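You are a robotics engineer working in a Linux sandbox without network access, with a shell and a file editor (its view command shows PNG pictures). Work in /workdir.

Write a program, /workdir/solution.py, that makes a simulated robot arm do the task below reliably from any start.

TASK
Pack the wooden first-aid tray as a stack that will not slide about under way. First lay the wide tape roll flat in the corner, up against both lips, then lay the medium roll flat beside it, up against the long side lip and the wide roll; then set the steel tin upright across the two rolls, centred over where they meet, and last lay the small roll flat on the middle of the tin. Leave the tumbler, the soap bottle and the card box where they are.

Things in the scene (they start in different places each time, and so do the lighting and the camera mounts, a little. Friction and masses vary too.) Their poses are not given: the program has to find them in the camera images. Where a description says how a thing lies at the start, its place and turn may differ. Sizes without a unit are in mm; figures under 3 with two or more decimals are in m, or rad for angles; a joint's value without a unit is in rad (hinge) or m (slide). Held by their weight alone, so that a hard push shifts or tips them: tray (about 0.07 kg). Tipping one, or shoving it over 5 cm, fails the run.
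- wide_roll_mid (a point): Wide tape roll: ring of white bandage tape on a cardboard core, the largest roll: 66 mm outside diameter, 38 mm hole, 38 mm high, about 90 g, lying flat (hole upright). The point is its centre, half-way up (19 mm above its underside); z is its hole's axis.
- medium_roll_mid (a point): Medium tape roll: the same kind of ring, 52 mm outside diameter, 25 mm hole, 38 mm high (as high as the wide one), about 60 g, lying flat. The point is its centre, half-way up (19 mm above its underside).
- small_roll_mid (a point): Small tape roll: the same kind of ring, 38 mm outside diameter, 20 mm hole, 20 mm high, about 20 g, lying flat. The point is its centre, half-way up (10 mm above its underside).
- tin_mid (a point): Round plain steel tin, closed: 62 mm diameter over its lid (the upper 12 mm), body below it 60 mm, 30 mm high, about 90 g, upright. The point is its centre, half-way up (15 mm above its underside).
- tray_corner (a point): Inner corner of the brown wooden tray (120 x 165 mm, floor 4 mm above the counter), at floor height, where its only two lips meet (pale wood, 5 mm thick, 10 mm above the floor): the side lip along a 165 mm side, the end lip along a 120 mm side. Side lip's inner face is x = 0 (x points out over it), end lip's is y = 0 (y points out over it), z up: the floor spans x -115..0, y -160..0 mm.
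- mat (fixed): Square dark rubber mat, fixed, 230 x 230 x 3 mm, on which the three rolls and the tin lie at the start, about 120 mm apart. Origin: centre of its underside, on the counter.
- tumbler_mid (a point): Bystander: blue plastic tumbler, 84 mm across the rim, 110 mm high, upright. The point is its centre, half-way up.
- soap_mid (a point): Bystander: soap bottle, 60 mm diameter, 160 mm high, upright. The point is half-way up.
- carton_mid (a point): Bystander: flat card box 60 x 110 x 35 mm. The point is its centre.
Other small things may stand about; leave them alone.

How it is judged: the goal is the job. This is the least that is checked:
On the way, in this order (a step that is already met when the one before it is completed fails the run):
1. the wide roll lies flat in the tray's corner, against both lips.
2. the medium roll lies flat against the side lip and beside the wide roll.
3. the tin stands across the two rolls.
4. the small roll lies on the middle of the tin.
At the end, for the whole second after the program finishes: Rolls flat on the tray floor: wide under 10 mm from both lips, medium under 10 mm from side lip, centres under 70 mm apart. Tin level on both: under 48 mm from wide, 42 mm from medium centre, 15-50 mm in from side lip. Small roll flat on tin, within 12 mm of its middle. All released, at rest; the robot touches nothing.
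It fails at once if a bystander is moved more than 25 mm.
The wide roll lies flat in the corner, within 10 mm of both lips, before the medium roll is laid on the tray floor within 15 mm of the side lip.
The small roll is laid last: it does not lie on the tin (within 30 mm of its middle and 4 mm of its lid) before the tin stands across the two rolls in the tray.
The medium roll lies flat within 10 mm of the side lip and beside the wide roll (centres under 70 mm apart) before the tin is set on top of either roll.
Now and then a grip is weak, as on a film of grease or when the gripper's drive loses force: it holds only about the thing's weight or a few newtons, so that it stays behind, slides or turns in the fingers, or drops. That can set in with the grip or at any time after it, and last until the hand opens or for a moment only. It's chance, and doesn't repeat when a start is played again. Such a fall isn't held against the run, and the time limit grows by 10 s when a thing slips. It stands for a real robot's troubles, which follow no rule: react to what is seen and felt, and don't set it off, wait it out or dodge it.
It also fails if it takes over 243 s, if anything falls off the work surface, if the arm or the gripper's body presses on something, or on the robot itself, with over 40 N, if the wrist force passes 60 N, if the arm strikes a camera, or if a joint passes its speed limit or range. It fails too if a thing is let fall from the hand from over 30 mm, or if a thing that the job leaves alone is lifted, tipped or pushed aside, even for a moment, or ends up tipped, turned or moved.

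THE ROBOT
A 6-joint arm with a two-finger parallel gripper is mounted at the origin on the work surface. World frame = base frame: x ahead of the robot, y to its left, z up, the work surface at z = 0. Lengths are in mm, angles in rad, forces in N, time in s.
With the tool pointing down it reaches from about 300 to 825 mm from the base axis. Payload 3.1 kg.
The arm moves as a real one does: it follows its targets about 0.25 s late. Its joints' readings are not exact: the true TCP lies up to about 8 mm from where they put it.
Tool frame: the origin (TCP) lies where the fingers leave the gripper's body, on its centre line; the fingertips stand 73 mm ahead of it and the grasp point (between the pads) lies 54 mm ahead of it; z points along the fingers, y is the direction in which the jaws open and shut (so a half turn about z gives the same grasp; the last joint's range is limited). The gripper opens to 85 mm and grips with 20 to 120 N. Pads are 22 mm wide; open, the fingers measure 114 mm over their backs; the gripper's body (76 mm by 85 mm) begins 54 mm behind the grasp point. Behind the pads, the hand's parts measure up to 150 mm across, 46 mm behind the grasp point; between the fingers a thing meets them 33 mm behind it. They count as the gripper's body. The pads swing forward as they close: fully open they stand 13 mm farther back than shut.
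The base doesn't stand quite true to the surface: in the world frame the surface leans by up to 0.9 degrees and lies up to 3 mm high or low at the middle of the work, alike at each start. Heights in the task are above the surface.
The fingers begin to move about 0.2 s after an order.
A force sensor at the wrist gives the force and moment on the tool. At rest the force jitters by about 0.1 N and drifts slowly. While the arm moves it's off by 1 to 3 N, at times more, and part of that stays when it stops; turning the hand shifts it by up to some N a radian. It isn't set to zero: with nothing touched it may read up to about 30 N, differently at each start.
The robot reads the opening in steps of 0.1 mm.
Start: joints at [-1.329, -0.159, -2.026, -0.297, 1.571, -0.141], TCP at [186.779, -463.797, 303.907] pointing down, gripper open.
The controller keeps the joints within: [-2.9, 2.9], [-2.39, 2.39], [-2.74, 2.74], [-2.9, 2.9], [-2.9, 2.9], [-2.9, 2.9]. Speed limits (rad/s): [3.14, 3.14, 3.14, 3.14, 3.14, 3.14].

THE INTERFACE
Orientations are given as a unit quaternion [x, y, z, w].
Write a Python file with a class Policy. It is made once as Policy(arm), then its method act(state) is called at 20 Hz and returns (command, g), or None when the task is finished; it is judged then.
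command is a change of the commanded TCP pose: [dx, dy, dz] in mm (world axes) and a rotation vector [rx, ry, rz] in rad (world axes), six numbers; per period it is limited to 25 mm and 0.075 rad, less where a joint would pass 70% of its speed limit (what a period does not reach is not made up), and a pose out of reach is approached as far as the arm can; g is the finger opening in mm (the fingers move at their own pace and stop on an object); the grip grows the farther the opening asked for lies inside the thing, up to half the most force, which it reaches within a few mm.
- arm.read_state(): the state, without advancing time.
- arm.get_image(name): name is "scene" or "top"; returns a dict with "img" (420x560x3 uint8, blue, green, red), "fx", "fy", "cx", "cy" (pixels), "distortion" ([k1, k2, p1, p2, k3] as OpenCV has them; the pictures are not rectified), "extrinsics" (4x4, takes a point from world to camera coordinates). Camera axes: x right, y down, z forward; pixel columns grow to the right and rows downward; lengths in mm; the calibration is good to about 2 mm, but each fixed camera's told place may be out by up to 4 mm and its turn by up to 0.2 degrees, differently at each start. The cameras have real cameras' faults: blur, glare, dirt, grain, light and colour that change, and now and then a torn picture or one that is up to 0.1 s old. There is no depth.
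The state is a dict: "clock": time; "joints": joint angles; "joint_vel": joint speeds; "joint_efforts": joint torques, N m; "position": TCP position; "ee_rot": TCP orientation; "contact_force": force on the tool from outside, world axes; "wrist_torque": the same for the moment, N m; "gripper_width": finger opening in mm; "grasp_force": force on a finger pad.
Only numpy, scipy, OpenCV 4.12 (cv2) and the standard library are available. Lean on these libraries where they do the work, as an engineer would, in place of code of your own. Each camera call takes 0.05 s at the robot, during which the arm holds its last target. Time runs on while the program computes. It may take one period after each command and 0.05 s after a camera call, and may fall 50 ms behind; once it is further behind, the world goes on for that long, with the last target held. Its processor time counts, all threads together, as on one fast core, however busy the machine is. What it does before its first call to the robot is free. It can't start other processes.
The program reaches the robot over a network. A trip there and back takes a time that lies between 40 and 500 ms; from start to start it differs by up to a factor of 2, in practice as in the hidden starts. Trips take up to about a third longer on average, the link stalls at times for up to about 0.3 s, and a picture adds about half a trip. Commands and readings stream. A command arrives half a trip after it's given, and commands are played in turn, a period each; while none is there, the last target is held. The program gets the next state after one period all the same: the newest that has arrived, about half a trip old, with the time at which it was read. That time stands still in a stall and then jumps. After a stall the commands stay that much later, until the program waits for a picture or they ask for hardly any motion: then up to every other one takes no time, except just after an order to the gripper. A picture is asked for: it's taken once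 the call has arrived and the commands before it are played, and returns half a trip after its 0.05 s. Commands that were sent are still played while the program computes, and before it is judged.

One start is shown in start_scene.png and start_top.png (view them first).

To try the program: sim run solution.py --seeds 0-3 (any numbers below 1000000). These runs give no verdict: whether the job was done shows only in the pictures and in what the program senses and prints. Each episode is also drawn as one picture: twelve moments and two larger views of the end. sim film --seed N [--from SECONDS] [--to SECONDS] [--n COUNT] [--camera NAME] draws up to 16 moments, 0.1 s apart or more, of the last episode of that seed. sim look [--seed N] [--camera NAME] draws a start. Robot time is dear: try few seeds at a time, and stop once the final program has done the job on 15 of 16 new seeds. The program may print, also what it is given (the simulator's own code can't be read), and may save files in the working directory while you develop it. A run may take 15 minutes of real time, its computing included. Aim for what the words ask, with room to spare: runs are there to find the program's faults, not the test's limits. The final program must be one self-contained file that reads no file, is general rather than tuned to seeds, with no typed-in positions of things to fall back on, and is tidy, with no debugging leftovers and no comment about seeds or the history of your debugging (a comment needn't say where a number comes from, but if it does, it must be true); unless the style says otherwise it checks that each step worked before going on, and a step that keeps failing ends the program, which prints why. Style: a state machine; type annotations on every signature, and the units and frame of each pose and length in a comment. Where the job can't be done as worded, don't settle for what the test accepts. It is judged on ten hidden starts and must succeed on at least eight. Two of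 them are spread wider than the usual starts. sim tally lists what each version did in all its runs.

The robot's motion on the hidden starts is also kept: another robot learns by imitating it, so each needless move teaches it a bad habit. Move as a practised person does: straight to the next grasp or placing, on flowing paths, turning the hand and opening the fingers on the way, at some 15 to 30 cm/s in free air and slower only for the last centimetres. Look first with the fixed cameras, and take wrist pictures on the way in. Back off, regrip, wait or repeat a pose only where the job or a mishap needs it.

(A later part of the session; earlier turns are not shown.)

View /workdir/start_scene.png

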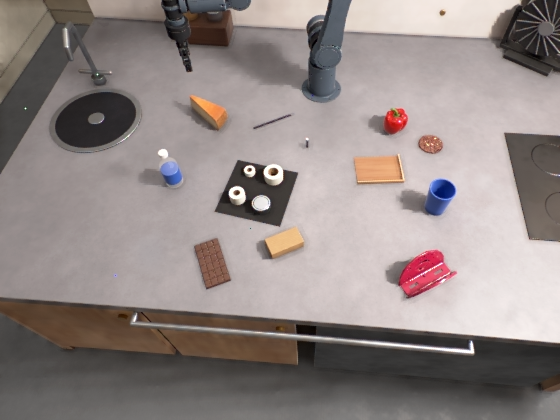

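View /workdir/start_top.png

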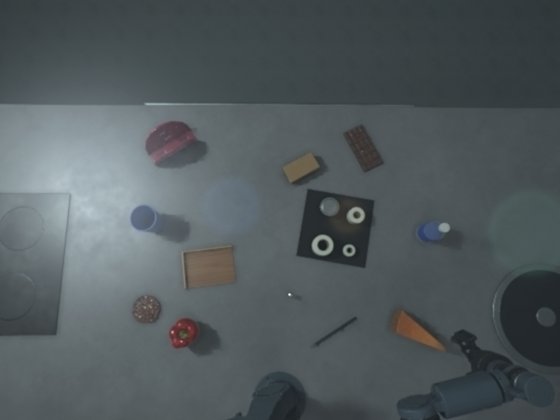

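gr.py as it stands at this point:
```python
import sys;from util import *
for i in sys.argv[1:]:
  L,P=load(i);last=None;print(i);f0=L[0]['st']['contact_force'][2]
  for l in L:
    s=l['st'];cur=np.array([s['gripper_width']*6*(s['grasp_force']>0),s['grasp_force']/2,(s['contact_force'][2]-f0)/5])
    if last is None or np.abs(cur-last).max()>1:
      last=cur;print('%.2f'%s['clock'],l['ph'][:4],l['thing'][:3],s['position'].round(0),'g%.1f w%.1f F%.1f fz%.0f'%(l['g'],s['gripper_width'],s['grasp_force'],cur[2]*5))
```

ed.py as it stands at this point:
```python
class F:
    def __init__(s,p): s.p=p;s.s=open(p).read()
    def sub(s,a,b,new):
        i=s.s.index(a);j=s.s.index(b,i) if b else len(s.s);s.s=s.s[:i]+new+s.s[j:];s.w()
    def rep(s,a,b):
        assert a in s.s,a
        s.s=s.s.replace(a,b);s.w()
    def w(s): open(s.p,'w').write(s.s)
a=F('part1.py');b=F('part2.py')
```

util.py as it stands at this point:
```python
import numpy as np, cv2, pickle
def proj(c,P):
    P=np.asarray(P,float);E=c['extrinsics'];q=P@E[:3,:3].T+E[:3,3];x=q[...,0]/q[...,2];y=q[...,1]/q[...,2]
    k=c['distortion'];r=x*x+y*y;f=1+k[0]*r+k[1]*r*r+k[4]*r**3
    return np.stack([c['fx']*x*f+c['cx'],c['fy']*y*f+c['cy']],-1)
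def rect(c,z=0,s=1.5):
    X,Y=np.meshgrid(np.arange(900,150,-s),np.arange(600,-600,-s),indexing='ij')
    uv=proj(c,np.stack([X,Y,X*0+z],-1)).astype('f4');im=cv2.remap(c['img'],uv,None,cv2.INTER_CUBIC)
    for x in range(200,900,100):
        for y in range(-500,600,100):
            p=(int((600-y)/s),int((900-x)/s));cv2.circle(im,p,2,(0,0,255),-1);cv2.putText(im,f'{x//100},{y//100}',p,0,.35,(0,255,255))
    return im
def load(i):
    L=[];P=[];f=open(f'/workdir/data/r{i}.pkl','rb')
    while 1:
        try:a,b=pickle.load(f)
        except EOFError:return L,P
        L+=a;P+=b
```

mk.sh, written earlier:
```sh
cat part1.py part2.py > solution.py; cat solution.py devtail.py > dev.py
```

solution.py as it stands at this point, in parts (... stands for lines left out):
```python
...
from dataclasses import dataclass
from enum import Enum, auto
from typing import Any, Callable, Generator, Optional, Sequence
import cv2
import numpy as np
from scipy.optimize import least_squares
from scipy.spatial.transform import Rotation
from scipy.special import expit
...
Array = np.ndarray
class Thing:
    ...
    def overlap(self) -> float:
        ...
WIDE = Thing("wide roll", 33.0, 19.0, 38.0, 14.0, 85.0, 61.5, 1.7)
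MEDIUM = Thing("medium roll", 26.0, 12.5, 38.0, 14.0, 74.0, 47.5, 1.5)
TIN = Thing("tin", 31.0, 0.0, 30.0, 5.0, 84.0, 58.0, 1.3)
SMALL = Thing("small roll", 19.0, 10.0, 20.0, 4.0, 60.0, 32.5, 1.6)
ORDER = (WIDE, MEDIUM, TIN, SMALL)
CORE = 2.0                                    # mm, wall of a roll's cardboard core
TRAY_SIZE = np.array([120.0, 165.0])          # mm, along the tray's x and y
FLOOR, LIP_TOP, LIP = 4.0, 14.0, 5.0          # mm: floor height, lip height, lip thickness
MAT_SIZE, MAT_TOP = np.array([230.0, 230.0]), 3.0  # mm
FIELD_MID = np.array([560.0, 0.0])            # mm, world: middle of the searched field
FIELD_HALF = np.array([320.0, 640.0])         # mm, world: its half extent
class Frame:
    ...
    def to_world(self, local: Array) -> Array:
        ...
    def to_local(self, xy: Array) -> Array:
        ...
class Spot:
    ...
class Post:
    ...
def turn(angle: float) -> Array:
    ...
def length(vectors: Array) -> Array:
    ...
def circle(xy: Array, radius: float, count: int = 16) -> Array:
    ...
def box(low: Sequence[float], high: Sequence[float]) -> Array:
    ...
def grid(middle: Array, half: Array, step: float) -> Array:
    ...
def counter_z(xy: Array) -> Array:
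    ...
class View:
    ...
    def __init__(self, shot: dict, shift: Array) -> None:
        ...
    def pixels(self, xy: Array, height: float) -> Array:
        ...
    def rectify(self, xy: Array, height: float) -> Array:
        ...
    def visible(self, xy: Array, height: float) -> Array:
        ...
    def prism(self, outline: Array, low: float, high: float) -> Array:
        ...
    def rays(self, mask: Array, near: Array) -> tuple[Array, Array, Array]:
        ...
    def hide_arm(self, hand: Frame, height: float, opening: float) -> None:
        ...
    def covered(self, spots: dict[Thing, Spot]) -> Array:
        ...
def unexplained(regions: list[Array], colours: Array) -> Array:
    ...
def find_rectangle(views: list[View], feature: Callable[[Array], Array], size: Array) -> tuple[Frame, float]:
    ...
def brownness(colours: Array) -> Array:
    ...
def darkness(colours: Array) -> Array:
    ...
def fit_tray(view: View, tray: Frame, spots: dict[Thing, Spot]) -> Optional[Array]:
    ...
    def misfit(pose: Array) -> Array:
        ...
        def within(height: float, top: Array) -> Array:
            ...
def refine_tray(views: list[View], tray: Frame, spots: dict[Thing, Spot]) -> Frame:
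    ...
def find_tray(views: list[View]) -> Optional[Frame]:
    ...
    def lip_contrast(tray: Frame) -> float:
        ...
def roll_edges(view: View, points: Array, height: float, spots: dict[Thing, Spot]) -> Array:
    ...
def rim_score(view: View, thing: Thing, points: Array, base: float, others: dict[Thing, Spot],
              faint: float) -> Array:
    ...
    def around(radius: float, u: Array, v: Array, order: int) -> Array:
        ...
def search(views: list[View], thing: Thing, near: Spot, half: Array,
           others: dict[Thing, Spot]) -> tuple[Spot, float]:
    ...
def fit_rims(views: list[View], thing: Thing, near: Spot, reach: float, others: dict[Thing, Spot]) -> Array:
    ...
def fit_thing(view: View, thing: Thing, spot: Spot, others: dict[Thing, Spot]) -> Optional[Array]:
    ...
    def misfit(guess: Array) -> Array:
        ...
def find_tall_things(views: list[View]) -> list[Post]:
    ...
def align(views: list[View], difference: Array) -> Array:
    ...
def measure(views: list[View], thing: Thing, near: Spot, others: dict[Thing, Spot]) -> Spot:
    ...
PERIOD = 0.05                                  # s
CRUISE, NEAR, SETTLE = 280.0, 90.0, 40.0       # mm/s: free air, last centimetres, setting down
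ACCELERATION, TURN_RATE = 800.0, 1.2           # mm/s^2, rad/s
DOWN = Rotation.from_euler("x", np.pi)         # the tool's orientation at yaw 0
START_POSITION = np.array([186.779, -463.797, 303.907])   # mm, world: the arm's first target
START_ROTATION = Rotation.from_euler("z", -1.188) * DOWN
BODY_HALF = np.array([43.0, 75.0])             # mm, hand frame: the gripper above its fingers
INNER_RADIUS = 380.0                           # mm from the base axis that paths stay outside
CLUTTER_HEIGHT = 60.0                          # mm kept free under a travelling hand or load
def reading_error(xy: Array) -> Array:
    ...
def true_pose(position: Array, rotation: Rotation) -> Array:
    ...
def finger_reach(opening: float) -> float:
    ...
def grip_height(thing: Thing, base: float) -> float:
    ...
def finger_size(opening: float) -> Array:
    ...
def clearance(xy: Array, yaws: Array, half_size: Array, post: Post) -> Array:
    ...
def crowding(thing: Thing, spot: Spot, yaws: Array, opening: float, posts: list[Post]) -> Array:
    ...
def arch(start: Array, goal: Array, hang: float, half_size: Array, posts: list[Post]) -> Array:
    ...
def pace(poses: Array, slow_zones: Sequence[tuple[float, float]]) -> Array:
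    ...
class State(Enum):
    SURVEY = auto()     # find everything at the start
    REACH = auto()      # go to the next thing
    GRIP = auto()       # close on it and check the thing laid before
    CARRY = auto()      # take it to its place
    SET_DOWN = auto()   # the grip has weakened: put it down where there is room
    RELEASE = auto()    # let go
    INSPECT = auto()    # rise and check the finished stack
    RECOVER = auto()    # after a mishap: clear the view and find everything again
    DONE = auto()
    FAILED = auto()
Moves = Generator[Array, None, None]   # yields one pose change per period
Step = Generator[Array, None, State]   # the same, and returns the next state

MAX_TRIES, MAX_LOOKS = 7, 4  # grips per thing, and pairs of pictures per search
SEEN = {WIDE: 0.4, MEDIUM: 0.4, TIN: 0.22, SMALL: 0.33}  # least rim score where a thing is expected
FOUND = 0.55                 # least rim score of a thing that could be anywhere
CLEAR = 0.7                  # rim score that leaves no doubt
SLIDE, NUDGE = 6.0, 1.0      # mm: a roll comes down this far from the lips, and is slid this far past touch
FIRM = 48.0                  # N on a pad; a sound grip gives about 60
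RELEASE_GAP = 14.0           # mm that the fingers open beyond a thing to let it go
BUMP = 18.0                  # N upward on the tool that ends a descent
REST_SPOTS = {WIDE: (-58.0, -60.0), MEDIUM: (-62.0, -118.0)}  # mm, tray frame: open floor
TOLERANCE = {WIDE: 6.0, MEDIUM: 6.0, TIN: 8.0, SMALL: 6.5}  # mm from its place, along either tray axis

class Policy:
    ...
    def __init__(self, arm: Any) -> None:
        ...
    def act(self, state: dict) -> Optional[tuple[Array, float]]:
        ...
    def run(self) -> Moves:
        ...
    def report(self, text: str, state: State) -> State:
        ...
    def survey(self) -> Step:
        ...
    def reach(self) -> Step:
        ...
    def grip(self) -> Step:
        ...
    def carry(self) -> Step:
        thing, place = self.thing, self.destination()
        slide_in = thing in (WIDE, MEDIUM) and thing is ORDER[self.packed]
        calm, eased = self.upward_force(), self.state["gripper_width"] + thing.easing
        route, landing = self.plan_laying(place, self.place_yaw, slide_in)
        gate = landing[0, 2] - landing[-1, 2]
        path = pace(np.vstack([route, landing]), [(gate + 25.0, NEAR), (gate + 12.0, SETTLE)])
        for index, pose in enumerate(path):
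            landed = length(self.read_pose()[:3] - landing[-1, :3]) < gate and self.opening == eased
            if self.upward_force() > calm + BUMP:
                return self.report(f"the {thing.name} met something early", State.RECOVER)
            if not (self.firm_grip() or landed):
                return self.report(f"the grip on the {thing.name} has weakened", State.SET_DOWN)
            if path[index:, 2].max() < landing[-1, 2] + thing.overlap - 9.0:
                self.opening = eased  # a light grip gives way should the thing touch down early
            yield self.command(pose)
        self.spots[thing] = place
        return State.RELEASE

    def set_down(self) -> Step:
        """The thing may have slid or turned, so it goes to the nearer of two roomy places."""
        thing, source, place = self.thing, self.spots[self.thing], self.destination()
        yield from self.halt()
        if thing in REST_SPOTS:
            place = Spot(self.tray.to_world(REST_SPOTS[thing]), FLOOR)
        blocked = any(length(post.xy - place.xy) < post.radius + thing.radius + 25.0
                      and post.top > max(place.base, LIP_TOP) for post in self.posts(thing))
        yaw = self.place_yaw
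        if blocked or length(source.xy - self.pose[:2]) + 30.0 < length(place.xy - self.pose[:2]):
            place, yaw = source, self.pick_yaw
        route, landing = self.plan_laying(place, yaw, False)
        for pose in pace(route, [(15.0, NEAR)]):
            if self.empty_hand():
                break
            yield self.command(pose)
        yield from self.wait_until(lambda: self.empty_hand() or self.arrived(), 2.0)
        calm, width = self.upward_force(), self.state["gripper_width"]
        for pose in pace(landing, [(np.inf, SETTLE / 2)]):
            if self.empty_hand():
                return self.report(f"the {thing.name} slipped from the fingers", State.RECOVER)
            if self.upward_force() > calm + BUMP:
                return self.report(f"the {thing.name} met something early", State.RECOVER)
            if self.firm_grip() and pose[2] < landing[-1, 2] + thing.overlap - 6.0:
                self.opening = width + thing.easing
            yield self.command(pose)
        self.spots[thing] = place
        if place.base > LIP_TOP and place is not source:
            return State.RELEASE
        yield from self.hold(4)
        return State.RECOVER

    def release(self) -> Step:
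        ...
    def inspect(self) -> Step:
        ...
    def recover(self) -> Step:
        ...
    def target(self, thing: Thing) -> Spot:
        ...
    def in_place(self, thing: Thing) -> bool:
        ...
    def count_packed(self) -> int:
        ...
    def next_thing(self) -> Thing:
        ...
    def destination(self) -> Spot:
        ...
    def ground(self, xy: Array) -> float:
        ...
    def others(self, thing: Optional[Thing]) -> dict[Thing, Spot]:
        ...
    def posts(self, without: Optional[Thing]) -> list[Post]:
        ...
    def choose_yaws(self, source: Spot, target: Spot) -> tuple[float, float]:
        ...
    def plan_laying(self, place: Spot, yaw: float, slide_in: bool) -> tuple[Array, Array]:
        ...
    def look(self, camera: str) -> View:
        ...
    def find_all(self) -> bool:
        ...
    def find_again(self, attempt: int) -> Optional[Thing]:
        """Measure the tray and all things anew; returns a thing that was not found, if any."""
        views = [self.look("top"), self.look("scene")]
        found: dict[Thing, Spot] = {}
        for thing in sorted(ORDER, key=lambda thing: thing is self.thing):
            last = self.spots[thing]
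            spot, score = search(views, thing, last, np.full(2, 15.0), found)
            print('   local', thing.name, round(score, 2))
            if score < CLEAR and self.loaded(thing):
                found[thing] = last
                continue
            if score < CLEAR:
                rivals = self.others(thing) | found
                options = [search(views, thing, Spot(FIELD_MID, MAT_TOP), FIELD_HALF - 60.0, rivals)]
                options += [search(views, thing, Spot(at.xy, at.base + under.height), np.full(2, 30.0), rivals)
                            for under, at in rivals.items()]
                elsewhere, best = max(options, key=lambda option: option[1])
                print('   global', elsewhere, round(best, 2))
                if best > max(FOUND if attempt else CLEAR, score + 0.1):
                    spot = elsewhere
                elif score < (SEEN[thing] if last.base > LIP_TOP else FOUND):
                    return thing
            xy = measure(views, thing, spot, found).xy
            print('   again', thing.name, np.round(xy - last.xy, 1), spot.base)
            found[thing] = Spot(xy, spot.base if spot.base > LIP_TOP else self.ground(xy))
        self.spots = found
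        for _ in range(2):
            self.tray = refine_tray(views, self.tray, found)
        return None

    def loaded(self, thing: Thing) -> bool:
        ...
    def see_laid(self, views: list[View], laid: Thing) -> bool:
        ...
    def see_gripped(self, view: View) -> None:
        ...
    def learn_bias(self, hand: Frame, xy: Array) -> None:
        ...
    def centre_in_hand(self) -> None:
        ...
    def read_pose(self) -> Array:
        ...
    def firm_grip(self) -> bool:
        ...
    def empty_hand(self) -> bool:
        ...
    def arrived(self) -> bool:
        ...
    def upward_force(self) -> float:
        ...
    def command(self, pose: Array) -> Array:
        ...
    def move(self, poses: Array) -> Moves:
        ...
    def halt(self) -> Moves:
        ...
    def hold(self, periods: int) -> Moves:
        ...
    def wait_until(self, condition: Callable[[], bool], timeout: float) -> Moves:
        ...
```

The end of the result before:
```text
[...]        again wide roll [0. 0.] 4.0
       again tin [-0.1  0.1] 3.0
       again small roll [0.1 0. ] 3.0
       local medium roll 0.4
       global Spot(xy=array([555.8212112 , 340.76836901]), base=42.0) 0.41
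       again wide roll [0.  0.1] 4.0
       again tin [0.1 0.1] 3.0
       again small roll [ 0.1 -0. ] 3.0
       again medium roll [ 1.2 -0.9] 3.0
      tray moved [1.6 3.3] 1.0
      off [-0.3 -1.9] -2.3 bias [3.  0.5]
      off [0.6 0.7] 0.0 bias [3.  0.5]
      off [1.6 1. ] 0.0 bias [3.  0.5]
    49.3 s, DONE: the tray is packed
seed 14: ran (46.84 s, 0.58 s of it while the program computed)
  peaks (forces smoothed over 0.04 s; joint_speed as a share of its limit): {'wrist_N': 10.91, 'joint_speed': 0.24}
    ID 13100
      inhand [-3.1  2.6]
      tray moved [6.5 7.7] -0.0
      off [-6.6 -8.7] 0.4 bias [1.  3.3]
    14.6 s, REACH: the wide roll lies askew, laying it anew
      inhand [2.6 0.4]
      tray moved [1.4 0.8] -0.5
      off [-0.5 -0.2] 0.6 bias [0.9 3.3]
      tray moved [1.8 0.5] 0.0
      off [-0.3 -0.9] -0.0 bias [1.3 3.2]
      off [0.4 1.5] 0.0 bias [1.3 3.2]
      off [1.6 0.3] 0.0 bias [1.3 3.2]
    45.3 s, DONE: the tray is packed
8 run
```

```bash
cd /workdir; for i in 70195 01681 16550 13100 34775; do python3 gr.py $i | head -14; done;  python3 gr.py 01681 20499 47353| awk '$3!="wid"' | awk 'NF==1||$0!~/F0.0/' | cut -c1-70 | paste - - 
```

```text
70195
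0.00 reac wid [ 185. -461.  299.] g85.0 w85.4 F0.0 fz0
6.38 grip wid [481.  74.  80.] g61.5 w69.4 F1.6 fz2
6.43 carr wid [482.  74.  82.] g61.5 w63.6 F65.6 fz2
7.27 carr wid [482.  74.  82.] g61.5 w63.3 F63.2 fz12
7.33 carr wid [482.  73.  82.] g61.5 w62.7 F65.8 fz2
9.97 rele wid [543. -94.  99.] g80.0 w64.8 F0.0 fz0
10.28 reac med [543. -93.  88.] g80.0 w65.1 F0.5 fz2
10.68 reac med [544. -85.  81.] g74.0 w65.6 F0.0 fz0
13.89 grip med [574.  58.  84.] g74.0 w49.9 F61.9 fz7
14.65 reac wid [573.  58.  84.] g85.0 w52.4 F0.0 fz1
17.60 carr wid [543. -84.  82.] g61.5 w63.7 F65.0 fz8
18.46 carr wid [543. -84.  82.] g65.4 w63.7 F64.6 fz3
18.53 carr wid [541. -84.  84.] g65.4 w63.7 F65.1 fz-2
01681
0.00 reac wid [ 185. -461.  299.] g85.0 w85.4 F0.0 fz0
6.75 grip wid [578. 240.  79.] g61.5 w63.6 F40.4 fz31
6.83 grip wid [578. 240.  80.] g61.5 w63.1 F65.6 fz1
7.73 carr wid [578. 240.  80.] g61.5 w63.1 F66.4 fz6
8.44 carr wid [577. 240.  80.] g61.5 w63.1 F65.6 fz-1
11.40 rele wid [ 629. -254.   99.] g64.8 w63.7 F36.2 fz-1
11.45 rele wid [ 630. -254.   98.] g80.0 w64.8 F0.0 fz-1
11.50 rele wid [ 630. -254.   96.] g80.0 w64.8 F0.2 fz1
12.22 reac med [ 637. -251.   82.] g74.0 w69.5 F0.0 fz0
16.05 grip med [571. 121.  82.] g74.0 w52.5 F4.5 fz1
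16.13 grip med [571. 121.  82.] g74.0 w51.5 F1.3 fz0
16.18 reac wid [571. 121.  82.] g74.0 w50.4 F7.5 fz0
16.23 reac wid [571. 121.  82.] g74.0 w50.4 F5.4 fz0
16550
0.00 reac wid [ 185. -461.  299.] g85.0 w85.4 F0.0 fz0
5.81 grip wid [592. 109.  80.] g61.5 w70.5 F0.4 fz0
5.86 carr wid [592. 109.  80.] g61.5 w63.6 F39.1 fz30
6.51 carr wid [593. 109.  80.] g61.5 w63.1 F66.4 fz8
7.08 carr wid [592. 109.  81.] g61.5 w63.1 F65.7 fz-1
8.83 rele wid [467. -33.  99.] g64.8 w64.5 F2.1 fz-0
8.88 rele wid [467. -33.  97.] g80.0 w64.8 F0.0 fz1
9.03 rele wid [467. -33.  91.] g80.0 w64.8 F0.0 fz0
9.59 reac med [475. -30.  82.] g74.0 w68.3 F0.0 fz0
12.96 grip med [595. 229.  83.] g74.0 w50.1 F62.2 fz6
13.47 reac wid [595. 229.  82.] g85.0 w53.6 F0.0 fz-0
16.21 carr wid [471. -30.  83.] g61.5 w64.7 F65.9 fz1
16.95 carr wid [471. -30.  83.] g61.5 w64.5 F64.4 fz9
13100
0.00 reac wid [ 185. -461.  299.] g85.0 w85.4 F0.0 fz0
5.70 carr wid [ 566. -214.   82.] g61.5 w63.1 F66.8 fz8
7.39 carr wid [ 566. -213.   82.] g61.5 w63.1 F65.6 fz0
9.99 rele wid [438. 162.  97.] g80.0 w64.7 F0.3 fz-1
10.07 reac med [439. 162.  95.] g80.0 w64.8 F0.0 fz-0
10.12 reac med [439. 162.  93.] g80.0 w64.8 F0.2 fz0
10.77 reac med [442. 171.  81.] g74.0 w76.3 F0.0 fz-0
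14.47 grip med [645. -65.  84.] g74.0 w49.4 F62.5 fz6
15.19 reac wid [644. -65.  83.] g85.0 w50.9 F5.4 fz0
15.24 reac wid [644. -65.  82.] g85.0 w57.8 F0.0 fz-1
19.09 carr wid [443. 171.  82.] g61.5 w63.3 F65.7 fz10
19.98 carr wid [443. 170.  82.] g65.0 w63.3 F65.0 fz4
20.09 carr wid [441. 170.  86.] g65.0 w63.3 F65.8 fz-2
34775
0.00 reac wid [ 185. -461.  299.] g85.0 w85.4 F0.0 fz0
5.87 carr wid [632. -45.  81.] g61.5 w64.5 F66.4 fz2
6.55 carr wid [633. -46.  81.] g61.5 w64.1 F66.2 fz7
7.44 carr wid [632. -46.  81.] g61.5 w64.1 F66.0 fz-3
9.30 rele wid [537. 173.  98.] g65.8 w64.7 F39.3 fz-1
9.35 rele wid [537. 173.  96.] g80.0 w65.8 F18.3 fz-1
10.15 reac med [545. 178.  80.] g74.0 w71.6 F0.0 fz-1
13.77 carr med [ 557. -162.   86.] g47.5 w49.4 F62.3 fz7
14.52 carr med [ 556. -161.   86.] g47.5 w49.4 F61.9 fz-1
16.82 rele med [530. 115. 101.] g66.0 w50.7 F16.8 fz-0
16.88 rele med [530. 115.  99.] g66.0 w51.0 F15.3 fz-1
17.47 reac tin [538. 120.  85.] g84.0 w51.0 F15.6 fz5
17.52 reac tin [538. 120.  85.] g84.0 w52.4 F0.0 fz0
01681	16.05 grip med [571. 121.  82.] g74.0 w52.5 F4.5 fz1
16.13 grip med [571. 121.  82.] g74.0 w51.5 F1.3 fz0	26.74 grip med [572. 121.  82.] g47.5 w50.6 F3.8 fz0
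29.14 carr med [572. 121.  82.] g47.5 w49.2 F61.9 fz2	29.40 set_ med [572. 121.  82.] g47.5 w50.2 F19.2 fz1
29.45 set_ med [572. 121.  82.] g47.5 w50.4 F5.4 fz0	30.15 set_ med [570. 121.  84.] g47.5 w50.6 F3.4 fz-2
30.43 set_ med [570. 121. 101.] g47.5 w50.3 F3.8 fz-0	30.52 set_ med [570. 121. 105.] g47.5 w50.1 F3.8 fz-1
30.57 set_ med [571. 122. 106.] g47.5 w48.8 F0.8 fz0	30.62 reco med [571. 122. 107.] g74.0 w47.5 F0.2 fz-1
39.53 grip med [569. 118.  83.] g47.5 w51.2 F1.6 fz2	39.58 carr med [570. 119.  83.] g47.5 w49.3 F61.9 fz1
40.10 carr med [570. 119.  83.] g47.5 w49.3 F62.7 fz6	40.38 carr med [568. 118.  83.] g47.5 w49.3 F62.0 fz-2
43.12 rele med [ 621. -308.  104.] g66.0 w50.6 F13.5 fz-1	43.17 rele med [ 621. -308.  102.] g66.0 w50.8 F9.1 fz-1
48.03 carr tin [475. 123.  73.] g58.0 w60.1 F65.4 fz9	48.73 carr tin [475. 123.  73.] g58.0 w60.1 F64.8 fz3
51.52 reac sma [ 635. -279.  130.] g76.0 w61.4 F16.1 fz-1	51.58 reac sma [ 635. -279.  128.] g76.0 w61.5 F12.3 fz-1
56.65 carr sma [437. 202.  76.] g32.5 w34.8 F59.1 fz10	57.31 carr sma [437. 202.  76.] g32.5 w34.8 F59.3 fz3
58.85 carr sma [536. -41. 186.] g32.5 w34.7 F59.7 fz-2	60.52 insp sma [ 636. -281.  156.] g52.0 w36.4 F20.9 fz0
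20499	14.78 carr med [ 629. -165.   85.] g47.5 w49.7 F62.4 fz6
15.57 carr med [ 627. -164.   85.] g47.5 w49.3 F56.6 fz-2	15.68 set_ med [ 626. -164.   94.] g47.5 w50.2 F16.3 fz-1
28.57 carr med [ 629. -167.   84.] g47.5 w49.4 F57.8 fz10	28.65 carr med [ 629. -167.   84.] g47.5 w49.2 F61.9 fz-0
29.02 carr med [ 629. -167.   84.] g47.5 w49.2 F62.7 fz5	29.40 carr med [ 628. -167.   84.] g47.5 w49.2 F62.1 fz-3
32.27 rele med [547. 289. 101.] g66.0 w50.8 F1.2 fz-0	32.41 reac tin [547. 289.  95.] g66.0 w50.9 F0.3 fz1
36.73 carr tin [527. -59.  73.] g58.0 w60.1 F65.3 fz8	37.45 carr tin [527. -59.  73.] g58.0 w60.1 F64.7 fz2
40.08 reac sma [561. 320. 128.] g76.0 w61.4 F14.3 fz-1	40.13 reac sma [561. 321. 126.] g76.0 w61.5 F12.2 fz-1
40.65 reac sma [559. 320. 110.] g60.0 w62.0 F1.0 fz-1	44.41 carr sma [608. -60.  76.] g32.5 w34.6 F60.2 fz6
45.13 carr sma [607. -60.  76.] g32.5 w34.6 F59.6 fz0	47.72 insp sma [560. 322. 153.] g52.0 w36.2 F17.4 fz-0
47353	13.53 carr med [524. -96.  85.] g47.5 w50.1 F61.7 fz8
14.15 carr med [524. -96.  85.] g47.5 w50.1 F61.7 fz2	16.51 rele med [501. 259. 101.] g51.6 w51.5 F20.0 fz-0
20.86 carr tin [ 640. -105.   73.] g58.0 w60.1 F65.3 fz4	21.47 carr tin [ 639. -104.   73.] g58.0 w60.1 F64.9 fz-2
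24.12 rele tin [495. 291. 129.] g61.4 w61.1 F26.0 fz-1	24.17 rele tin [495. 291. 127.] g61.4 w61.5 F12.5 fz-1
24.77 reac sma [494. 291. 111.] g60.0 w62.0 F1.1 fz-1	28.91 carr sma [ 620. -235.   77.] g32.5 w34.6 F60.0 fz6
29.50 carr sma [ 619. -234.   78.] g32.5 w34.6 F59.7 fz-2	30.27 carr sma [ 598. -132.  187.] g32.5 w34.3 F60.5 fz0
30.39 set_ sma [590. -98. 188.] g32.5 w35.7 F21.2 fz-1
```

```bash
cd /workdir; python3 - <<'E'
from ed import *
a.rep("61.5, 1.7","61.5, 1.0");a.rep("47.5, 1.5","47.5, 1.1");a.rep("58.0, 1.3","58.0, 1.2");a.rep("32.5, 1.6","32.5, 1.5")
b.rep("6.0, 1.0      #","6.0, 0.5      #")
b.rep('''        calm, eased = self.upward_force(), self.state["gripper_width"] + thing.easing
''','''        calm = self.upward_force()
''')
b.rep("""            landed = length(self.read_pose()[:3] - landing[-1, :3]) < gate and self.opening == eased
""","""            eased = self.opening > thing.closing
            landed = eased and length(self.read_pose()[:3] - landing[-1, :3]) < gate
""")
b.rep("""            if path[index:, 2].max() < landing[-1, 2] + thing.overlap - 9.0:
                self.opening = eased  # a light grip gives way should the thing touch down early
""","""            if not eased and path[index:, 2].max() < landing[-1, 2] + thing.overlap - 9.0:
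                self.opening = self.state["gripper_width"] + thing.easing  # gives way on an early touch
""")
b.rep("""        for pose in pace(route, [(15.0, NEAR)]):
            if self.empty_hand():
                break
            yield self.command(pose)
        yield from self.wait_until(lambda: self.empty_hand() or self.arrived(), 2.0)
""","""        if length(self.pose[:2] - landing[0, :2]) < 1.0 and self.pose[2] < landing[0, 2] - 5.0:
            landing[0] = self.pose  # hardly lifted: straight back down
        else:
            for pose in pace(route, [(15.0, NEAR)]):
                if self.empty_hand():
                    break
                yield self.command(pose)
            yield from self.wait_until(lambda: self.empty_hand() or self.arrived(), 2.0)
""")
b.rep("width + thing.easing","width + thing.easing + 0.6")
b.rep("185.0","215.0")
b.rep("""        for thing in sorted(ORDER, key=lambda thing: thing is self.thing):
""","""        unseen = None
        for thing in sorted(ORDER, key=lambda thing: thing is self.thing):
""")
b.rep("""            if score < CLEAR and self.loaded(thing):
                found[thing] = last
                continue
""","""            hidden = all(view.visible(grid(last.xy, thing.radius, 4.0), last.base + thing.height).mean() < 0.9
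                         for view in views)
            if score < CLEAR and thing is not self.thing and (hidden or self.loaded(thing)):
                found[thing], unseen = last, thing if hidden else unseen
                continue
""")
b.rep("""        self.spots = found
""","""        if unseen and length(found[self.thing].xy - self.spots[self.thing].xy) > 12.0:
            return unseen  # the fallen thing may have moved it
        self.spots = found
""")
E
sh mk.sh; cat > rr.sh <<'E'
sim run ${2:-dev.py} --seeds $1 | egrep -v "drawn|printed|roll 0.[6-9]|tin 0.[3-9]" | sed 's/peaks (.*)://;s/, [0-9.]* s of it.*//' | awk '/^seed|s, [A-Z]|Trace|Error|File/{printf "\n"}{gsub(/  +/," ");printf "%s;",$0}'; echo
E
sh rr.sh 15-22
```

```text

seed 15: ran (35.28 s; {'wrist_N': 9.86, 'joint_speed': 0.51}; ID 05575; inhand [ 3.4 -0.3]; tray moved [1.7 3. ] 0.5; off [-1.6 -1.9] -0.2 bias [-0. -0.1]; tray moved [0.7 0.4] 0.7; off [ 0.2 -2.4] -0.6 bias [ 1.4 -0.4]; off [0.4 0.1] 0.0 bias [ 1.4 -0.4]; off [ 1.6 -0.9] 0.0 bias [ 1.4 -0.4];
 33.7 s, DONE: the tray is packed;
seed 16: ran (32.81 s; {'wrist_N': 10.12, 'joint_speed': 0.31}; ID 03326; inhand [1.7 0.9]; tray moved [-0.1 -0.4] 0.4; off [0.2 0.7] 1.2 bias [0. 0.1]; tray moved [2.2 1.4] 0.4; off [ 1.1 -0.2] 0.7 bias [ 3.1 -0.5]; off [0.8 0.1] 0.0 bias [ 3.1 -0.5]; off [0.5 0. ] 0.0 bias [ 3.1 -0.5];
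 31.3 s, DONE: the tray is packed;
seed 17: ran (40.51 s; {'wrist_N': 7.57, 'joint_speed': 0.42}; ID 48027; inhand [2.5 0.2]; tray moved [-0.4 1. ] 0.6; off [-0.8 -1.3] -0.4 bias [-0.1 -0.4]; tray moved [2.2 0.4] 0.3; off [-2.1 -3.4] -0.9 bias [-0.4 -0.4]; off [ 0.2 -1.2] 0.0 bias [-0.4 -0.4];
 32.2 s, GRIP: weak grip on the small roll (0 N); off [1. 0.2] 0.0 bias [-0.4 -0.4];
 39.0 s, DONE: the tray is packed;
seed 18: ran (37.72 s; {'wrist_N': 8.27, 'joint_speed': 0.26}; ID 66261; tray moved [4.9 5.4] -0.4; off [-0.8 -1. ] 0.1 bias [3.5 3.1];
 15.2 s, GRIP: weak grip on the medium roll (4 N); tray moved [1.9 6.4] 1.2; off [-2.1 -0.8] 0.0 bias [5.1 1.6]; off [ 0.3 -0.3] 0.0 bias [5.1 1.6]; small roll 0.52; off [-0.1 -0.8] 0.0 bias [5.1 1.6];
 36.2 s, DONE: the tray is packed;
seed 19: ran (36.21 s; {'wrist_N': 8.11, 'joint_speed': 0.34}; ID 47125; inhand [0.9 0.5]; tray moved [2.9 2.3] 0.2; off [-1.5 -2.3] -0.1 bias [0.4 1.7]; tray moved [ 0.2 -0.6] 0.1; off [ 1.2 -0.1] 0.0 bias [1.3 1.5]; off [0.5 0.7] 0.0 bias [1.3 1.5]; off [0.6 1.8] 0.0 bias [1.3 1.5];
 34.5 s, DONE: the tray is packed;
seed 20: ran (40.94 s; {'wrist_N': 10.8, 'joint_speed': 0.26}; ID 92421; tray moved [3.6 5.8] 0.0; off [ 1.7 -0.6] -2.0 bias [4.4 0.2]; tray moved [2.9 2.1] 0.6; off [-3.1 -0.2] -1.3 bias [4.6 0.3]; off [0.3 1.2] 0.0 bias [4.6 0.3];
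 32.1 s, GRIP: weak grip on the small roll (1 N); off [0.2 4.1] 0.0 bias [4.6 0.3];
 39.4 s, DONE: the tray is packed;
seed 21: ran (34.89 s; {'wrist_N': 11.88, 'joint_speed': 0.24}; ID 34330; tray moved [7.6 3.2] -1.4; off [-1.8 -0.4] -0.9 bias [4.1 2.4]; tray moved [1.9 2.2] 1.4; off [-1.5 -2.5] -1.3 bias [5.5 0.6]; tin 0.28; off [ 0.2 -0.7] 0.0 bias [5.5 0.6]; off [ 1.5 -1. ] 0.0 bias [5.5 0.6];
 33.4 s, DONE: the tray is packed;
seed 22: ran (33.84 s; {'wrist_N': 10.6, 'joint_speed': 0.32}; ID 05821; inhand [ 3.5 -0.2]; tray moved [1.9 1.8] 0.4; off [ 1.1 -1.6] -0.2 bias [-0.1 -0.3]; tray moved [1.1 0.2] 0.5; off [-1.7 -2.1] -0.9 bias [-0.5 -0.2]; off [0.3 0.3] 0.0 bias [-0.5 -0.2]; off [0.1 0.6] 0.0 bias [-0.5 -0.2];
 32.4 s, DONE: the tray is packed;8 run;
```

```bash
cd /workdir; IDS="34775 70195 47353 01681 16550 63604 20499 13100 05575 03326 48027 66261 47125 92421 34330 05821 89931 91259 64235 64629"; cat > reg.py <<'E'
import os,sys;os.environ['OPENBLAS_NUM_THREADS']='1'
from solution import *;from util import load
np.set_printoptions(precision=1,suppress=True,linewidth=220,floatmode='fixed')
TH={t.name:t for t in ORDER};A=[];B=[]
for i in sys.argv[1:]:
  L,P=load(i);o=[]
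  for k in range(1,len(L)):
    if L[k-1]['ph']=='release' and L[k]['ph']=='reach' and L[k-1]['thing'][0] in'wm':
      l=L[k-1];n=l['thing'];j=next(j for j in range(k,len(L)) if (L[j]['spots'][n][0]!=l['spots'][n][0]).any());d=L[j]['spots'][n][0]-l['pose'][:2];x,y=(l['pose'][:2]-(550,0))/300;T=turn(l['pose'][3]);J=T[:,1]
      A.append([J[0],J[1],J@(x,y),J@(y,-x),1]);B.append(d@J);o.append(f"{n[0]} {l['pose'][3]:.1f} {d}")
  # lateral error as fingertips pass the top
  e=[];c=99
  for k in range(1,len(L)):
    if L[k-1]['ph']=='reach' and L[k]['ph']=='grip':
      th=TH[L[k]['thing']];g=L[k]['p'];ent=th.overlap-(finger_reach(2*th.radius)-finger_reach(th.opening))
      s=[l['st']['position']-g for l in L[k-10:k+30]];s=[q for q in s if abs(q[2]-ent)<4 and length(q[:2])<30]
      if s:e.append(length(s[0][:2]))
      ps=[Post(p[0],TH[n].radius,0) for n,p in L[k]['spots'].items() if n!=th.name]
      c=min(c,*[clearance(L[k]['pose'][:2],L[k]['pose'][3:],finger_size(th.opening),p)[0] for p in ps])
  print(i,*o,'entry',np.array(e),'clear %.0f'%c,'yaws',np.array([L[k]['pose'][3] for k in range(1,len(L)) if L[k]['ph']!=L[k-1]['ph'] and L[k]['ph'] in('grip','release')]))
A=np.array(A);c=np.linalg.lstsq(A,B)[0];s=np.std(A@c-B);print(c,s,s*np.sqrt(np.diag(np.linalg.inv(A.T@A))))
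E
python3 reg.py $IDS; python3 an.py 66261 92421 34330 64235 48027 16550 >/dev/null
```

View /workdir/z.png

```text
34775 w -0.6 [-0.0 -0.4] m -1.7 [ 0.3 -0.1] entry [1.4 1.9 0.5 1.2] clear 22 yaws [-0.6 -0.6 -0.6 -1.7 -1.7 -1.7 -1.7 -1.7]
70195 w -0.2 [-3.8 -3.5] w -0.1 [-0.8 -4.7] m -1.1 [ 1.1 -0.4] entry [5.1 0.5 1.8 1.2 1.2] clear 24 yaws [-0.2 -0.2 -0.1 -0.1 -0.1 -0.1 -1.1 -1.1 -1.1 -1.1 -1.1]
47353 w -0.3 [1.3 3.5] m -1.1 [2.2 3.9] entry [1.2 2.8 0.6 0.9] clear 26 yaws [-0.3 -0.3 -1.1 -1.1 -1.1 -1.1 -1.1 -1.1]
01681 w -0.2 [-7.1  2.3] w 0.2 [-0.5  0.7] m 1.3 [-0.8 -0.5] entry [2.3 2.4 1.2 3.0 1.8 0.8] clear 23 yaws [-0.2 -0.2  0.8  0.2  0.2  0.8  0.7  1.3  1.3  1.3  1.3  1.3]
16550 w -0.2 [-6.2 -3.0] w 0.2 [-0.6 -3.4] m 1.3 [-1.7 -4.7] entry [0.9 1.1 0.9 1.2 2.2 0.8] clear 25 yaws [-0.2 -0.2  1.2  0.2  0.2  1.3  1.3  1.3  1.3  1.3  1.3]
63604 w -0.2 [1.4 1.6] m -1.7 [5.1 0.3] entry [4.6 1.3 2.2 1.4] clear 29 yaws [-0.2 -0.2 -1.7 -1.7 -1.7 -1.7 -1.7 -1.7]
20499 w -0.7 [2.4 3.0] m -1.7 [3.3 0.8] entry [1.6 1.7 2.8 1.8 1.6] clear 23 yaws [-0.7 -0.7 -1.7 -1.7 -1.7 -0.8 -0.8 -0.8 -0.8]
13100 w -0.3 [1.0 2.3] w -0.2 [0.7 3.2] m -1.0 [1.9 2.2] entry [1.4 1.5 1.7 0.9 0.2 1.1] clear 22 yaws [-0.3 -0.3 -1.0 -0.2 -0.2 -1.0 -1.0 -1.0 -1.0 -1.0 -1.0]
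05575 w -0.2 [-0.0  0.0] m 1.2 [ 0.5 -2.8] entry [2.0 2.6 1.0 0.7] clear 27 yaws [-0.2 -0.2 -0.1  1.2  1.2  1.2  1.2  1.2]
03326 w -0.2 [-0.1 -0.0] m -1.6 [3.4 0.2] entry [1.9 1.1 0.3 0.6] clear 35 yaws [-0.2 -0.2 -1.6 -1.6 -1.6 -1.6 -1.6 -1.6]
48027 w -0.2 [-1.5 -0.7] m -1.5 [-0.4 -2.4] entry [2.9 0.9] clear 31 yaws [-0.2 -0.2 -1.5 -1.5 -1.5 -1.5 -1.5 -1.5]
66261 w -0.8 [4.8 2.3] m -1.8 [5.8 3.6] entry [0.7 0.9 0.9] clear 26 yaws [-0.8 -0.8 -1.8 -1.8 -1.3 -1.3 -1.3 -1.3]
47125 w -0.2 [1.1 1.2] m 1.2 [1.3 1.3] entry [1.5 0.4 1.0 1.4] clear 26 yaws [-0.2 -0.2  0.6  1.2  1.2  1.2  1.2  1.2]
92421 w -1.5 [4.7 4.8] m -1.5 [4.6 1.2] entry [3.4 0.8 1.0] clear 12 yaws [-1.5 -1.5 -1.5 -1.5 -1.5 -1.5 -1.5 -1.5]
34330 w -1.0 [5.4 1.2] m -1.8 [6.2 2.1] entry [4.2 1.4 2.1 1.2] clear 24 yaws [-1.0 -1.0 -0.8 -1.8 -1.8 -1.8 -1.8 -1.8]
05821 w -0.2 [ 2.7 -0.7] m -1.3 [ 0.0 -2.1] entry [1.2 1.6 2.2] clear 26 yaws [-0.2 -0.2 -0.6 -1.3 -1.3 -1.3 -1.3 -1.3]
89931 w -0.2 [ 0.3 -1.1] m -1.7 [ 2.3 -0.8] entry [1.6 1.4 1.1] clear 24 yaws [-0.2 -0.2 -1.7 -1.7 -1.1 -1.1 -1.1 -1.1]
91259 w 0.1 [ 0.8 -3.8] m 1.6 [ 1.6 -4.3] entry [3.7 2.0 2.4 1.0] clear 20 yaws [0.1 0.1 1.6 1.6 1.8 1.8 1.8 1.8]
64235 w -0.2 [-0.3  0.7] m -1.6 [ 2.1 -4.2] entry [2.0 1.8 1.1 1.1] clear 26 yaws [-0.2 -0.2 -1.6 -1.6 -2.0 -2.0 -2.0 -2.0]
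64629 w -1.3 [1.7 3.2] m -2.0 [ 5.8 -2.5] entry [1.1 2.3 1.2 1.6] clear 17 yaws [-1.3 -1.3 -2.1 -2.0 -2.0 -2.0 -2.0 -2.0]
[ 2.0 -2.2  0.9  0.8  1.4] 2.064038675180396 [0.6 0.8 0.7 0.7 0.7]
```

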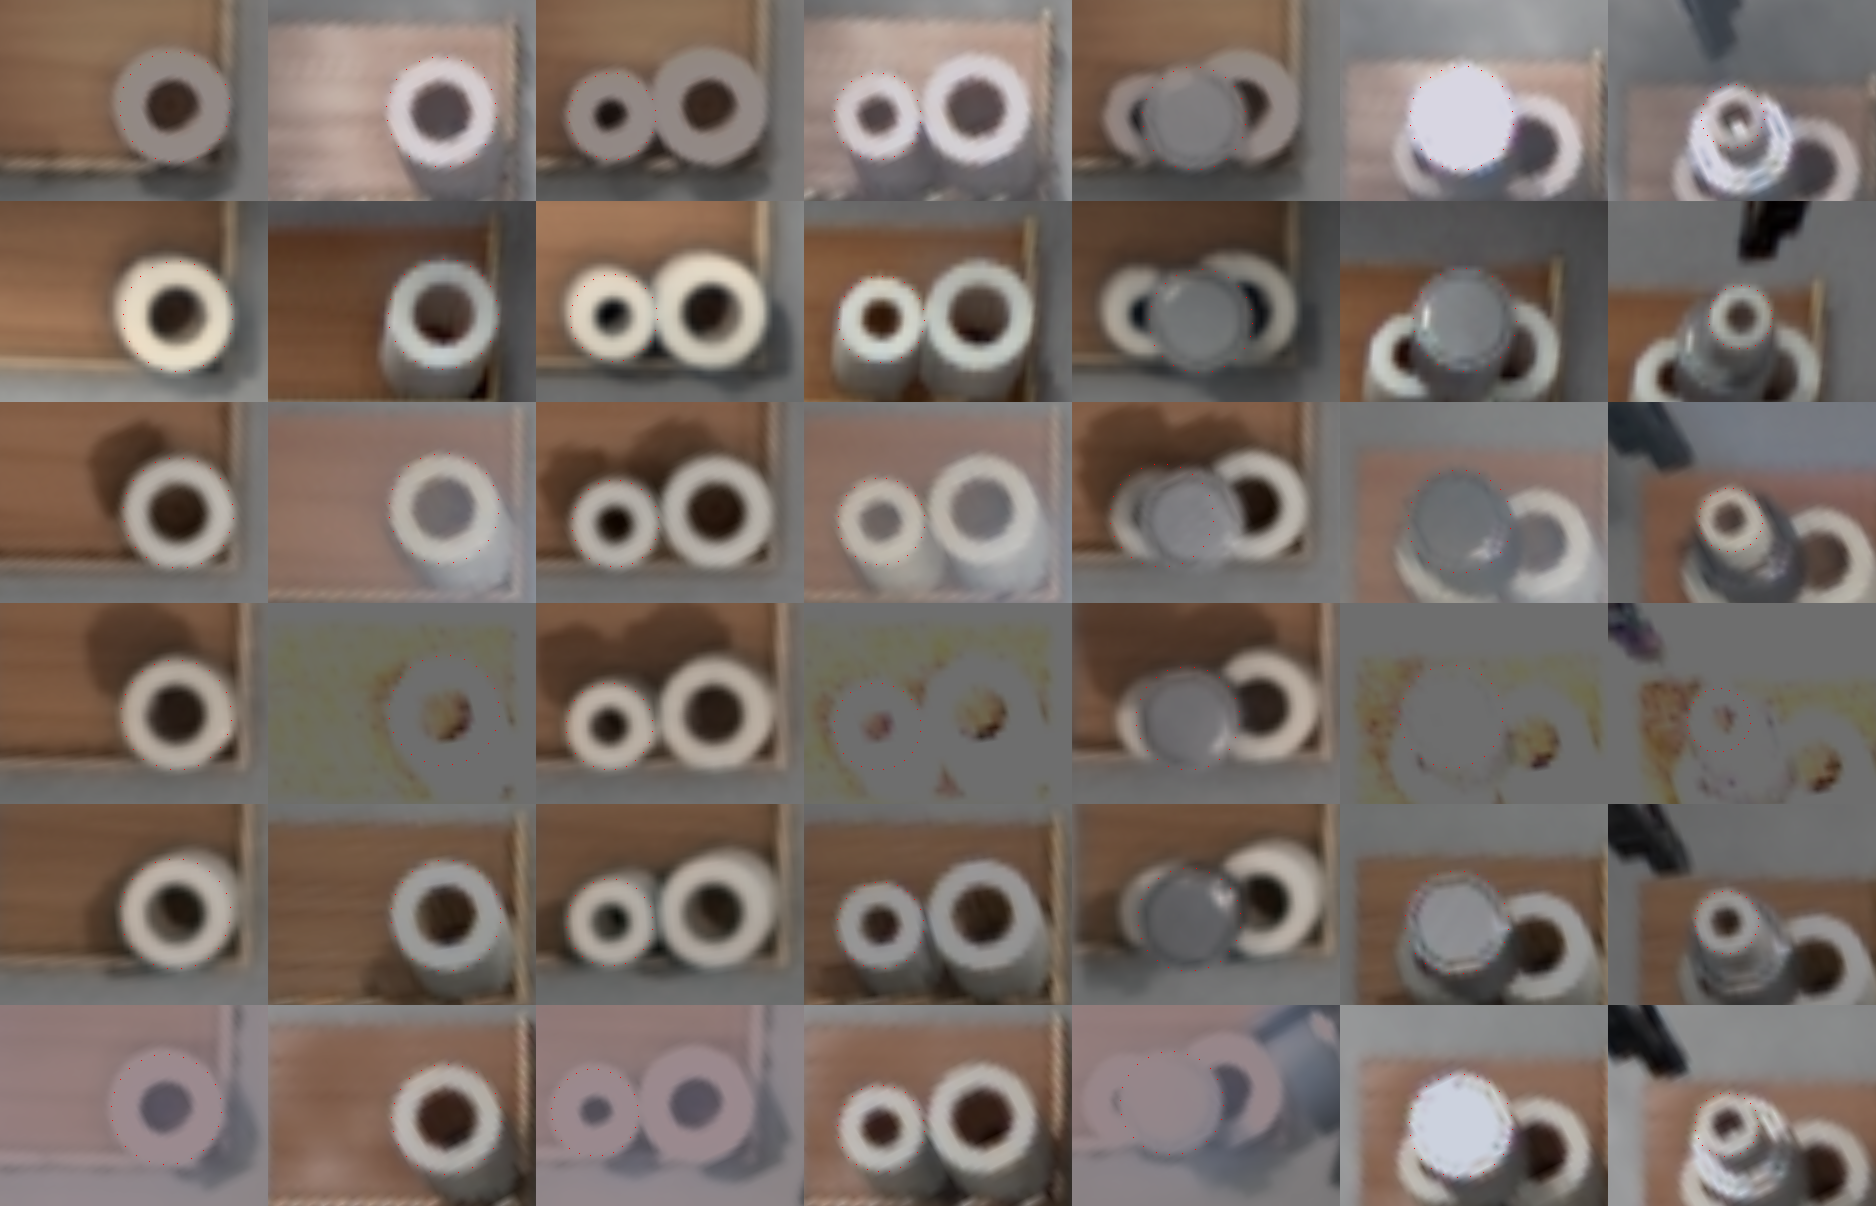

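```bash
cd /workdir; cat > ent.py <<'E'
import sys;from util import *
np.set_printoptions(precision=1,suppress=True,linewidth=220,floatmode='fixed')
for i in sys.argv[1:]:
  L,P=load(i);k=next(k for k in range(len(L)) if L[k]['ph']=='grip');g=L[k]['p'];print(i,g)
  for l in L[k-26:k+22:2]:print('%.2f'%l['st']['clock'],l['p']-g,l['st']['position']-g,l['st']['joint_vel']*100)
E
python3 ent.py 70195 63604 34330
```

```text
70195 [481.2  72.4  79.8]
4.02 [ -64.1 -116.8   89.1] [-176.6 -323.9  155.8] [ 62.6  -6.4 -26.4 -20.1   0.0  12.1]
4.10 [-51.4 -93.7  81.7] [-166.2 -305.0  149.6] [ 63.0  -0.4 -22.5 -21.0  -0.1  12.2]
4.20 [-38.7 -70.6  74.3] [-154.6 -283.6  143.7] [ 58.4   0.3 -16.9 -23.6  -0.1  12.3]
4.30 [-26.1 -47.6  66.0] [-143.2 -263.4  138.4] [ 61.5  13.2 -13.9 -27.4   0.1  13.9]
4.40 [-14.9 -27.2  56.9] [-131.3 -242.0  131.6] [ 64.6  22.8  -9.6 -32.6   0.1  15.3]
4.50 [ -7.4 -13.4  49.3] [-119.0 -220.0  124.6] [ 66.1  31.5  -5.1 -36.6  -0.1  16.4]
4.54 [-3.2 -5.8 43.8] [-113.9 -210.7  121.6] [ 66.3  34.9  -3.1 -38.0   0.0  16.8]
4.64 [-0.2 -0.4 37.4] [-101.4 -188.1  114.4] [ 66.0  42.3   0.3 -41.2  -0.1  17.5]
4.78 [ 0.0  0.0 28.6] [ -86.3 -154.8  100.3] [ 64.8  52.7   5.2 -40.3  -0.0  18.4]
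4.88 [ 0.0  0.0 19.8] [ -74.2 -132.0   92.8] [ 62.8  56.6  15.7 -41.6  -0.0  19.1]
5.01 [ 0.0  0.0 10.9] [ -58.5 -103.5   84.0] [ 60.2  61.3  22.4 -38.8  -0.0  20.0]
5.11 [0.0 0.0 4.9] [-45.9 -80.7  76.7] [ 57.1  64.4  27.2 -37.3  -0.0  20.8]
5.21 [0.0 0.0 1.0] [-33.8 -58.6  68.8] [ 50.6  63.6  28.5 -34.9   0.0  20.2]
5.31 [0.0 0.0 0.0] [-23.5 -39.0  60.7] [ 41.3  55.5  25.0 -30.1  -0.0  17.0]
5.36 [0.0 0.0 0.0] [-19.3 -30.4  56.8] [ 36.6  49.6  22.1 -27.2   0.0  15.1]
5.43 [0.0 0.0 0.0] [-14.3 -19.0  51.5] [ 30.4  41.9  17.9 -24.3  -0.0  12.1]
5.53 [0.0 0.0 0.0] [-9.4 -7.2 44.7] [ 16.9  36.1  11.1 -25.1 -13.7   8.0]
5.70 [0.0 0.0 0.0] [-5.4  0.7 31.8] [  5.5  31.9   1.7 -30.2  -0.0   2.8]
5.81 [0.0 0.0 0.0] [-4.4  2.6 22.7] [  2.4  31.0  -0.1 -30.7  -0.0   1.3]
5.91 [0.0 0.0 0.0] [-3.6  3.2 14.9] [ -0.6  27.6   1.1 -26.7  -0.3   0.9]
6.03 [0.0 0.0 0.0] [-2.1  3.1  8.0] [ -0.1  20.3   1.7 -19.4  -0.0   0.4]
6.12 [0.0 0.0 0.0] [-1.5  3.1  4.0] [ -0.2  11.8   1.1 -11.3   0.3   0.2]
6.22 [0.0 0.0 0.0] [-0.9  2.4  1.9] [-1.6  6.0  0.7 -6.0  0.1  0.1]
6.23 [0.0 0.0 0.0] [-0.8  2.4  1.8] [-1.7  5.7  0.7 -5.4  0.0  0.1]
63604 [ 481.9 -134.1   80.7]
3.10 [-87.1 -97.3 102.2] [-257.7 -288.2  201.1] [ 42.3 -14.1 -37.0 -23.0   0.0  -0.0]
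3.20 [-70.1 -78.3  92.3] [-242.2 -271.4  192.3] [ 42.7 -10.1 -31.7 -20.9   0.1   0.0]
3.44 [-53.1 -59.3  82.4] [-208.4 -234.0  172.8] [ 45.5  -1.0 -28.8 -27.8  -0.2  -9.0]
3.52 [-36.1 -40.4  71.7] [-196.5 -220.8  166.1] [ 50.8  -0.0 -27.5 -29.6  -0.3 -10.7]
3.62 [-20.8 -23.2  60.3] [-180.0 -202.8  158.7] [ 53.3   6.0 -23.2 -33.2  -0.1 -12.1]
3.73 [-10.3 -11.5  51.0] [-162.0 -182.9  148.7] [ 54.9  14.9 -19.7 -35.0  -0.0 -12.8]
3.83 [-4.5 -5.0 44.5] [-145.2 -164.4  139.1] [ 55.8  21.6 -15.3 -36.8  -0.0 -12.6]
3.92 [-0.5 -0.5 37.9] [-128.3 -145.7  129.4] [ 56.3  27.9 -10.5 -38.4   0.0 -11.8]
3.95 [ 0.0  0.0 29.1] [-124.1 -141.1  127.0] [ 56.4  29.5  -9.3 -38.7  -0.1 -11.3]
4.04 [ 0.0  0.0 20.1] [-108.6 -123.9  118.1] [ 56.3  34.9  -4.7 -39.5   0.0  -9.8]
4.14 [ 0.0  0.0 11.1] [ -91.6 -105.1  108.3] [ 55.9  40.4   0.4 -40.0   0.1  -7.2]
4.33 [0.0 0.0 5.0] [-64.2 -69.4  88.2] [ 45.9  40.8   2.3 -32.0   0.1  -1.2]
4.44 [0.0 0.0 1.0] [-49.3 -51.7  77.9] [ 46.2  47.6  12.0 -36.3   0.1   0.0]
4.54 [0.0 0.0 0.0] [-35.3 -35.9  68.2] [ 41.2  48.2  13.1 -34.6   0.0   7.2]
4.64 [0.0 0.0 0.0] [-23.5 -22.0  58.9] [ 33.4  41.5  11.5 -29.9  -0.0   6.2]
4.71 [0.0 0.0 0.0] [-17.2 -14.1  53.4] [ 28.6  36.4   9.9 -26.9  -0.1   5.9]
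4.81 [0.0 0.0 0.0] [-9.7 -4.2 45.9] [ 19.4  31.8   5.7 -26.6   7.8   4.5]
4.94 [0.0 0.0 0.0] [-4.4  2.5 35.3] [  6.9  30.1   0.8 -29.3  -0.0   2.1]
5.04 [0.0 0.0 0.0] [-2.4  3.9 26.9] [  2.1  30.2   0.1 -30.7   0.2   1.1]
5.12 [0.0 0.0 0.0] [-1.6  4.3 20.6] [  1.1  29.0   0.1 -29.6  -0.0   0.8]
5.22 [0.0 0.0 0.0] [-1.0  4.0 12.9] [ -0.1  24.5   0.0 -24.1   0.0   0.4]
5.32 [0.0 0.0 0.0] [-0.1  3.6  7.2] [ -0.0  17.6   1.5 -17.3  -0.0   0.1]
5.38 [0.0 0.0 0.0] [0.2 3.4 4.6] [  0.2  12.3   0.8 -11.8  -4.3   0.2]
5.48 [0.0 0.0 0.0] [0.3 2.5 2.2] [-1.6  6.3  0.6 -6.2 -0.7  0.1]
34330 [399.3 181.7  79.9]
3.79 [  -9.9 -133.9   88.2] [ -49.8 -335.2  134.8] [ 64.4  -0.1 -16.3 -17.4  -0.0  57.5]
3.89 [  -7.6 -107.2   81.4] [ -42.2 -311.7  130.8] [ 65.3   3.4 -13.1 -21.4   0.0  59.6]
3.98 [ -5.7 -80.5  74.4] [ -35.8 -289.3  126.3] [ 67.5  10.6 -12.3 -23.3  -0.0  62.0]
4.08 [ -3.9 -54.0  66.7] [ -29.4 -264.1  120.7] [ 69.7  16.9  -9.8 -26.8  -0.0  63.9]
4.18 [ -2.3 -30.5  57.8] [ -23.7 -238.2  114.9] [ 70.7  22.9  -7.1 -30.1  -0.0  65.0]
4.28 [ -1.2 -14.8  49.9] [ -18.8 -211.9  108.9] [ 71.0  29.1  -4.1 -33.1  -0.0  65.4]
4.40 [-0.5 -6.2 44.1] [ -14.0 -181.0  101.7] [ 70.6  36.2  -0.2 -36.3  -0.0  65.1]
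4.49 [-0.0 -0.5 37.5] [ -11.3 -156.6   95.4] [ 69.9  41.8   0.0 -38.1  -0.1  64.4]
4.57 [ 0.0  0.0 28.7] [ -10.5 -136.5   88.9] [ 69.2  46.1   0.1 -39.9  -0.0  63.7]
4.67 [ 0.0  0.0 19.8] [  -9.7 -110.0   80.3] [ 67.7  51.6  10.5 -41.7   0.1  62.5]
4.80 [ 0.0  0.0 10.9] [ -6.8 -75.3  71.1] [ 62.3  58.6  15.4 -43.1  -0.0  57.4]
4.88 [0.0 0.0 4.9] [ -5.7 -57.0  65.2] [ 56.7  57.8  15.6 -41.8   0.1  50.5]
4.97 [0.0 0.0 1.0] [ -5.3 -35.1  57.5] [ 48.0  50.4  13.4 -36.7  -0.0  38.1]
5.08 [0.0 0.0 0.0] [ -5.2 -17.7  49.9] [ 27.9  41.1  10.0 -31.6   1.4  25.7]
5.18 [0.0 0.0 0.0] [-4.9 -7.6 43.2] [ 16.7  37.3   4.8 -32.9   0.5  15.7]
5.24 [0.0 0.0 0.0] [-4.8 -4.0 38.9] [ 11.5  36.6   2.2 -34.5   0.0  10.9]
5.26 [0.0 0.0 0.0] [-4.7 -3.2 37.7] [ 10.3  36.0   1.5 -33.8  -0.1   9.8]
5.36 [0.0 0.0 0.0] [-4.6  0.1 30.1] [  5.0  34.5   0.2 -35.1   0.0   4.9]
5.59 [0.0 0.0 0.0] [-3.0  3.0 13.8] [  0.4  27.9   0.2 -29.6   0.2   1.1]
5.67 [0.0 0.0 0.0] [-2.6  3.1  9.0] [  0.3  24.1  -0.0 -23.3   0.0   0.6]
5.78 [0.0 0.0 0.0] [-2.5  3.1  4.5] [ -0.1  14.8   0.0 -14.1  -0.0   0.3]
5.83 [0.0 0.0 0.0] [-2.3  2.8  2.7] [-1.5 10.3  0.1 -9.9 -1.1  0.2]
5.93 [0.0 0.0 0.0] [-1.9  1.9  1.0] [-2.1  5.3  0.0 -5.0 -0.8  0.0]
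6.05 [0.0 0.0 0.0] [-1.5  0.7 -0.0] [ -1.3   2.1  -0.3  -2.1 -10.4   1.3]
```

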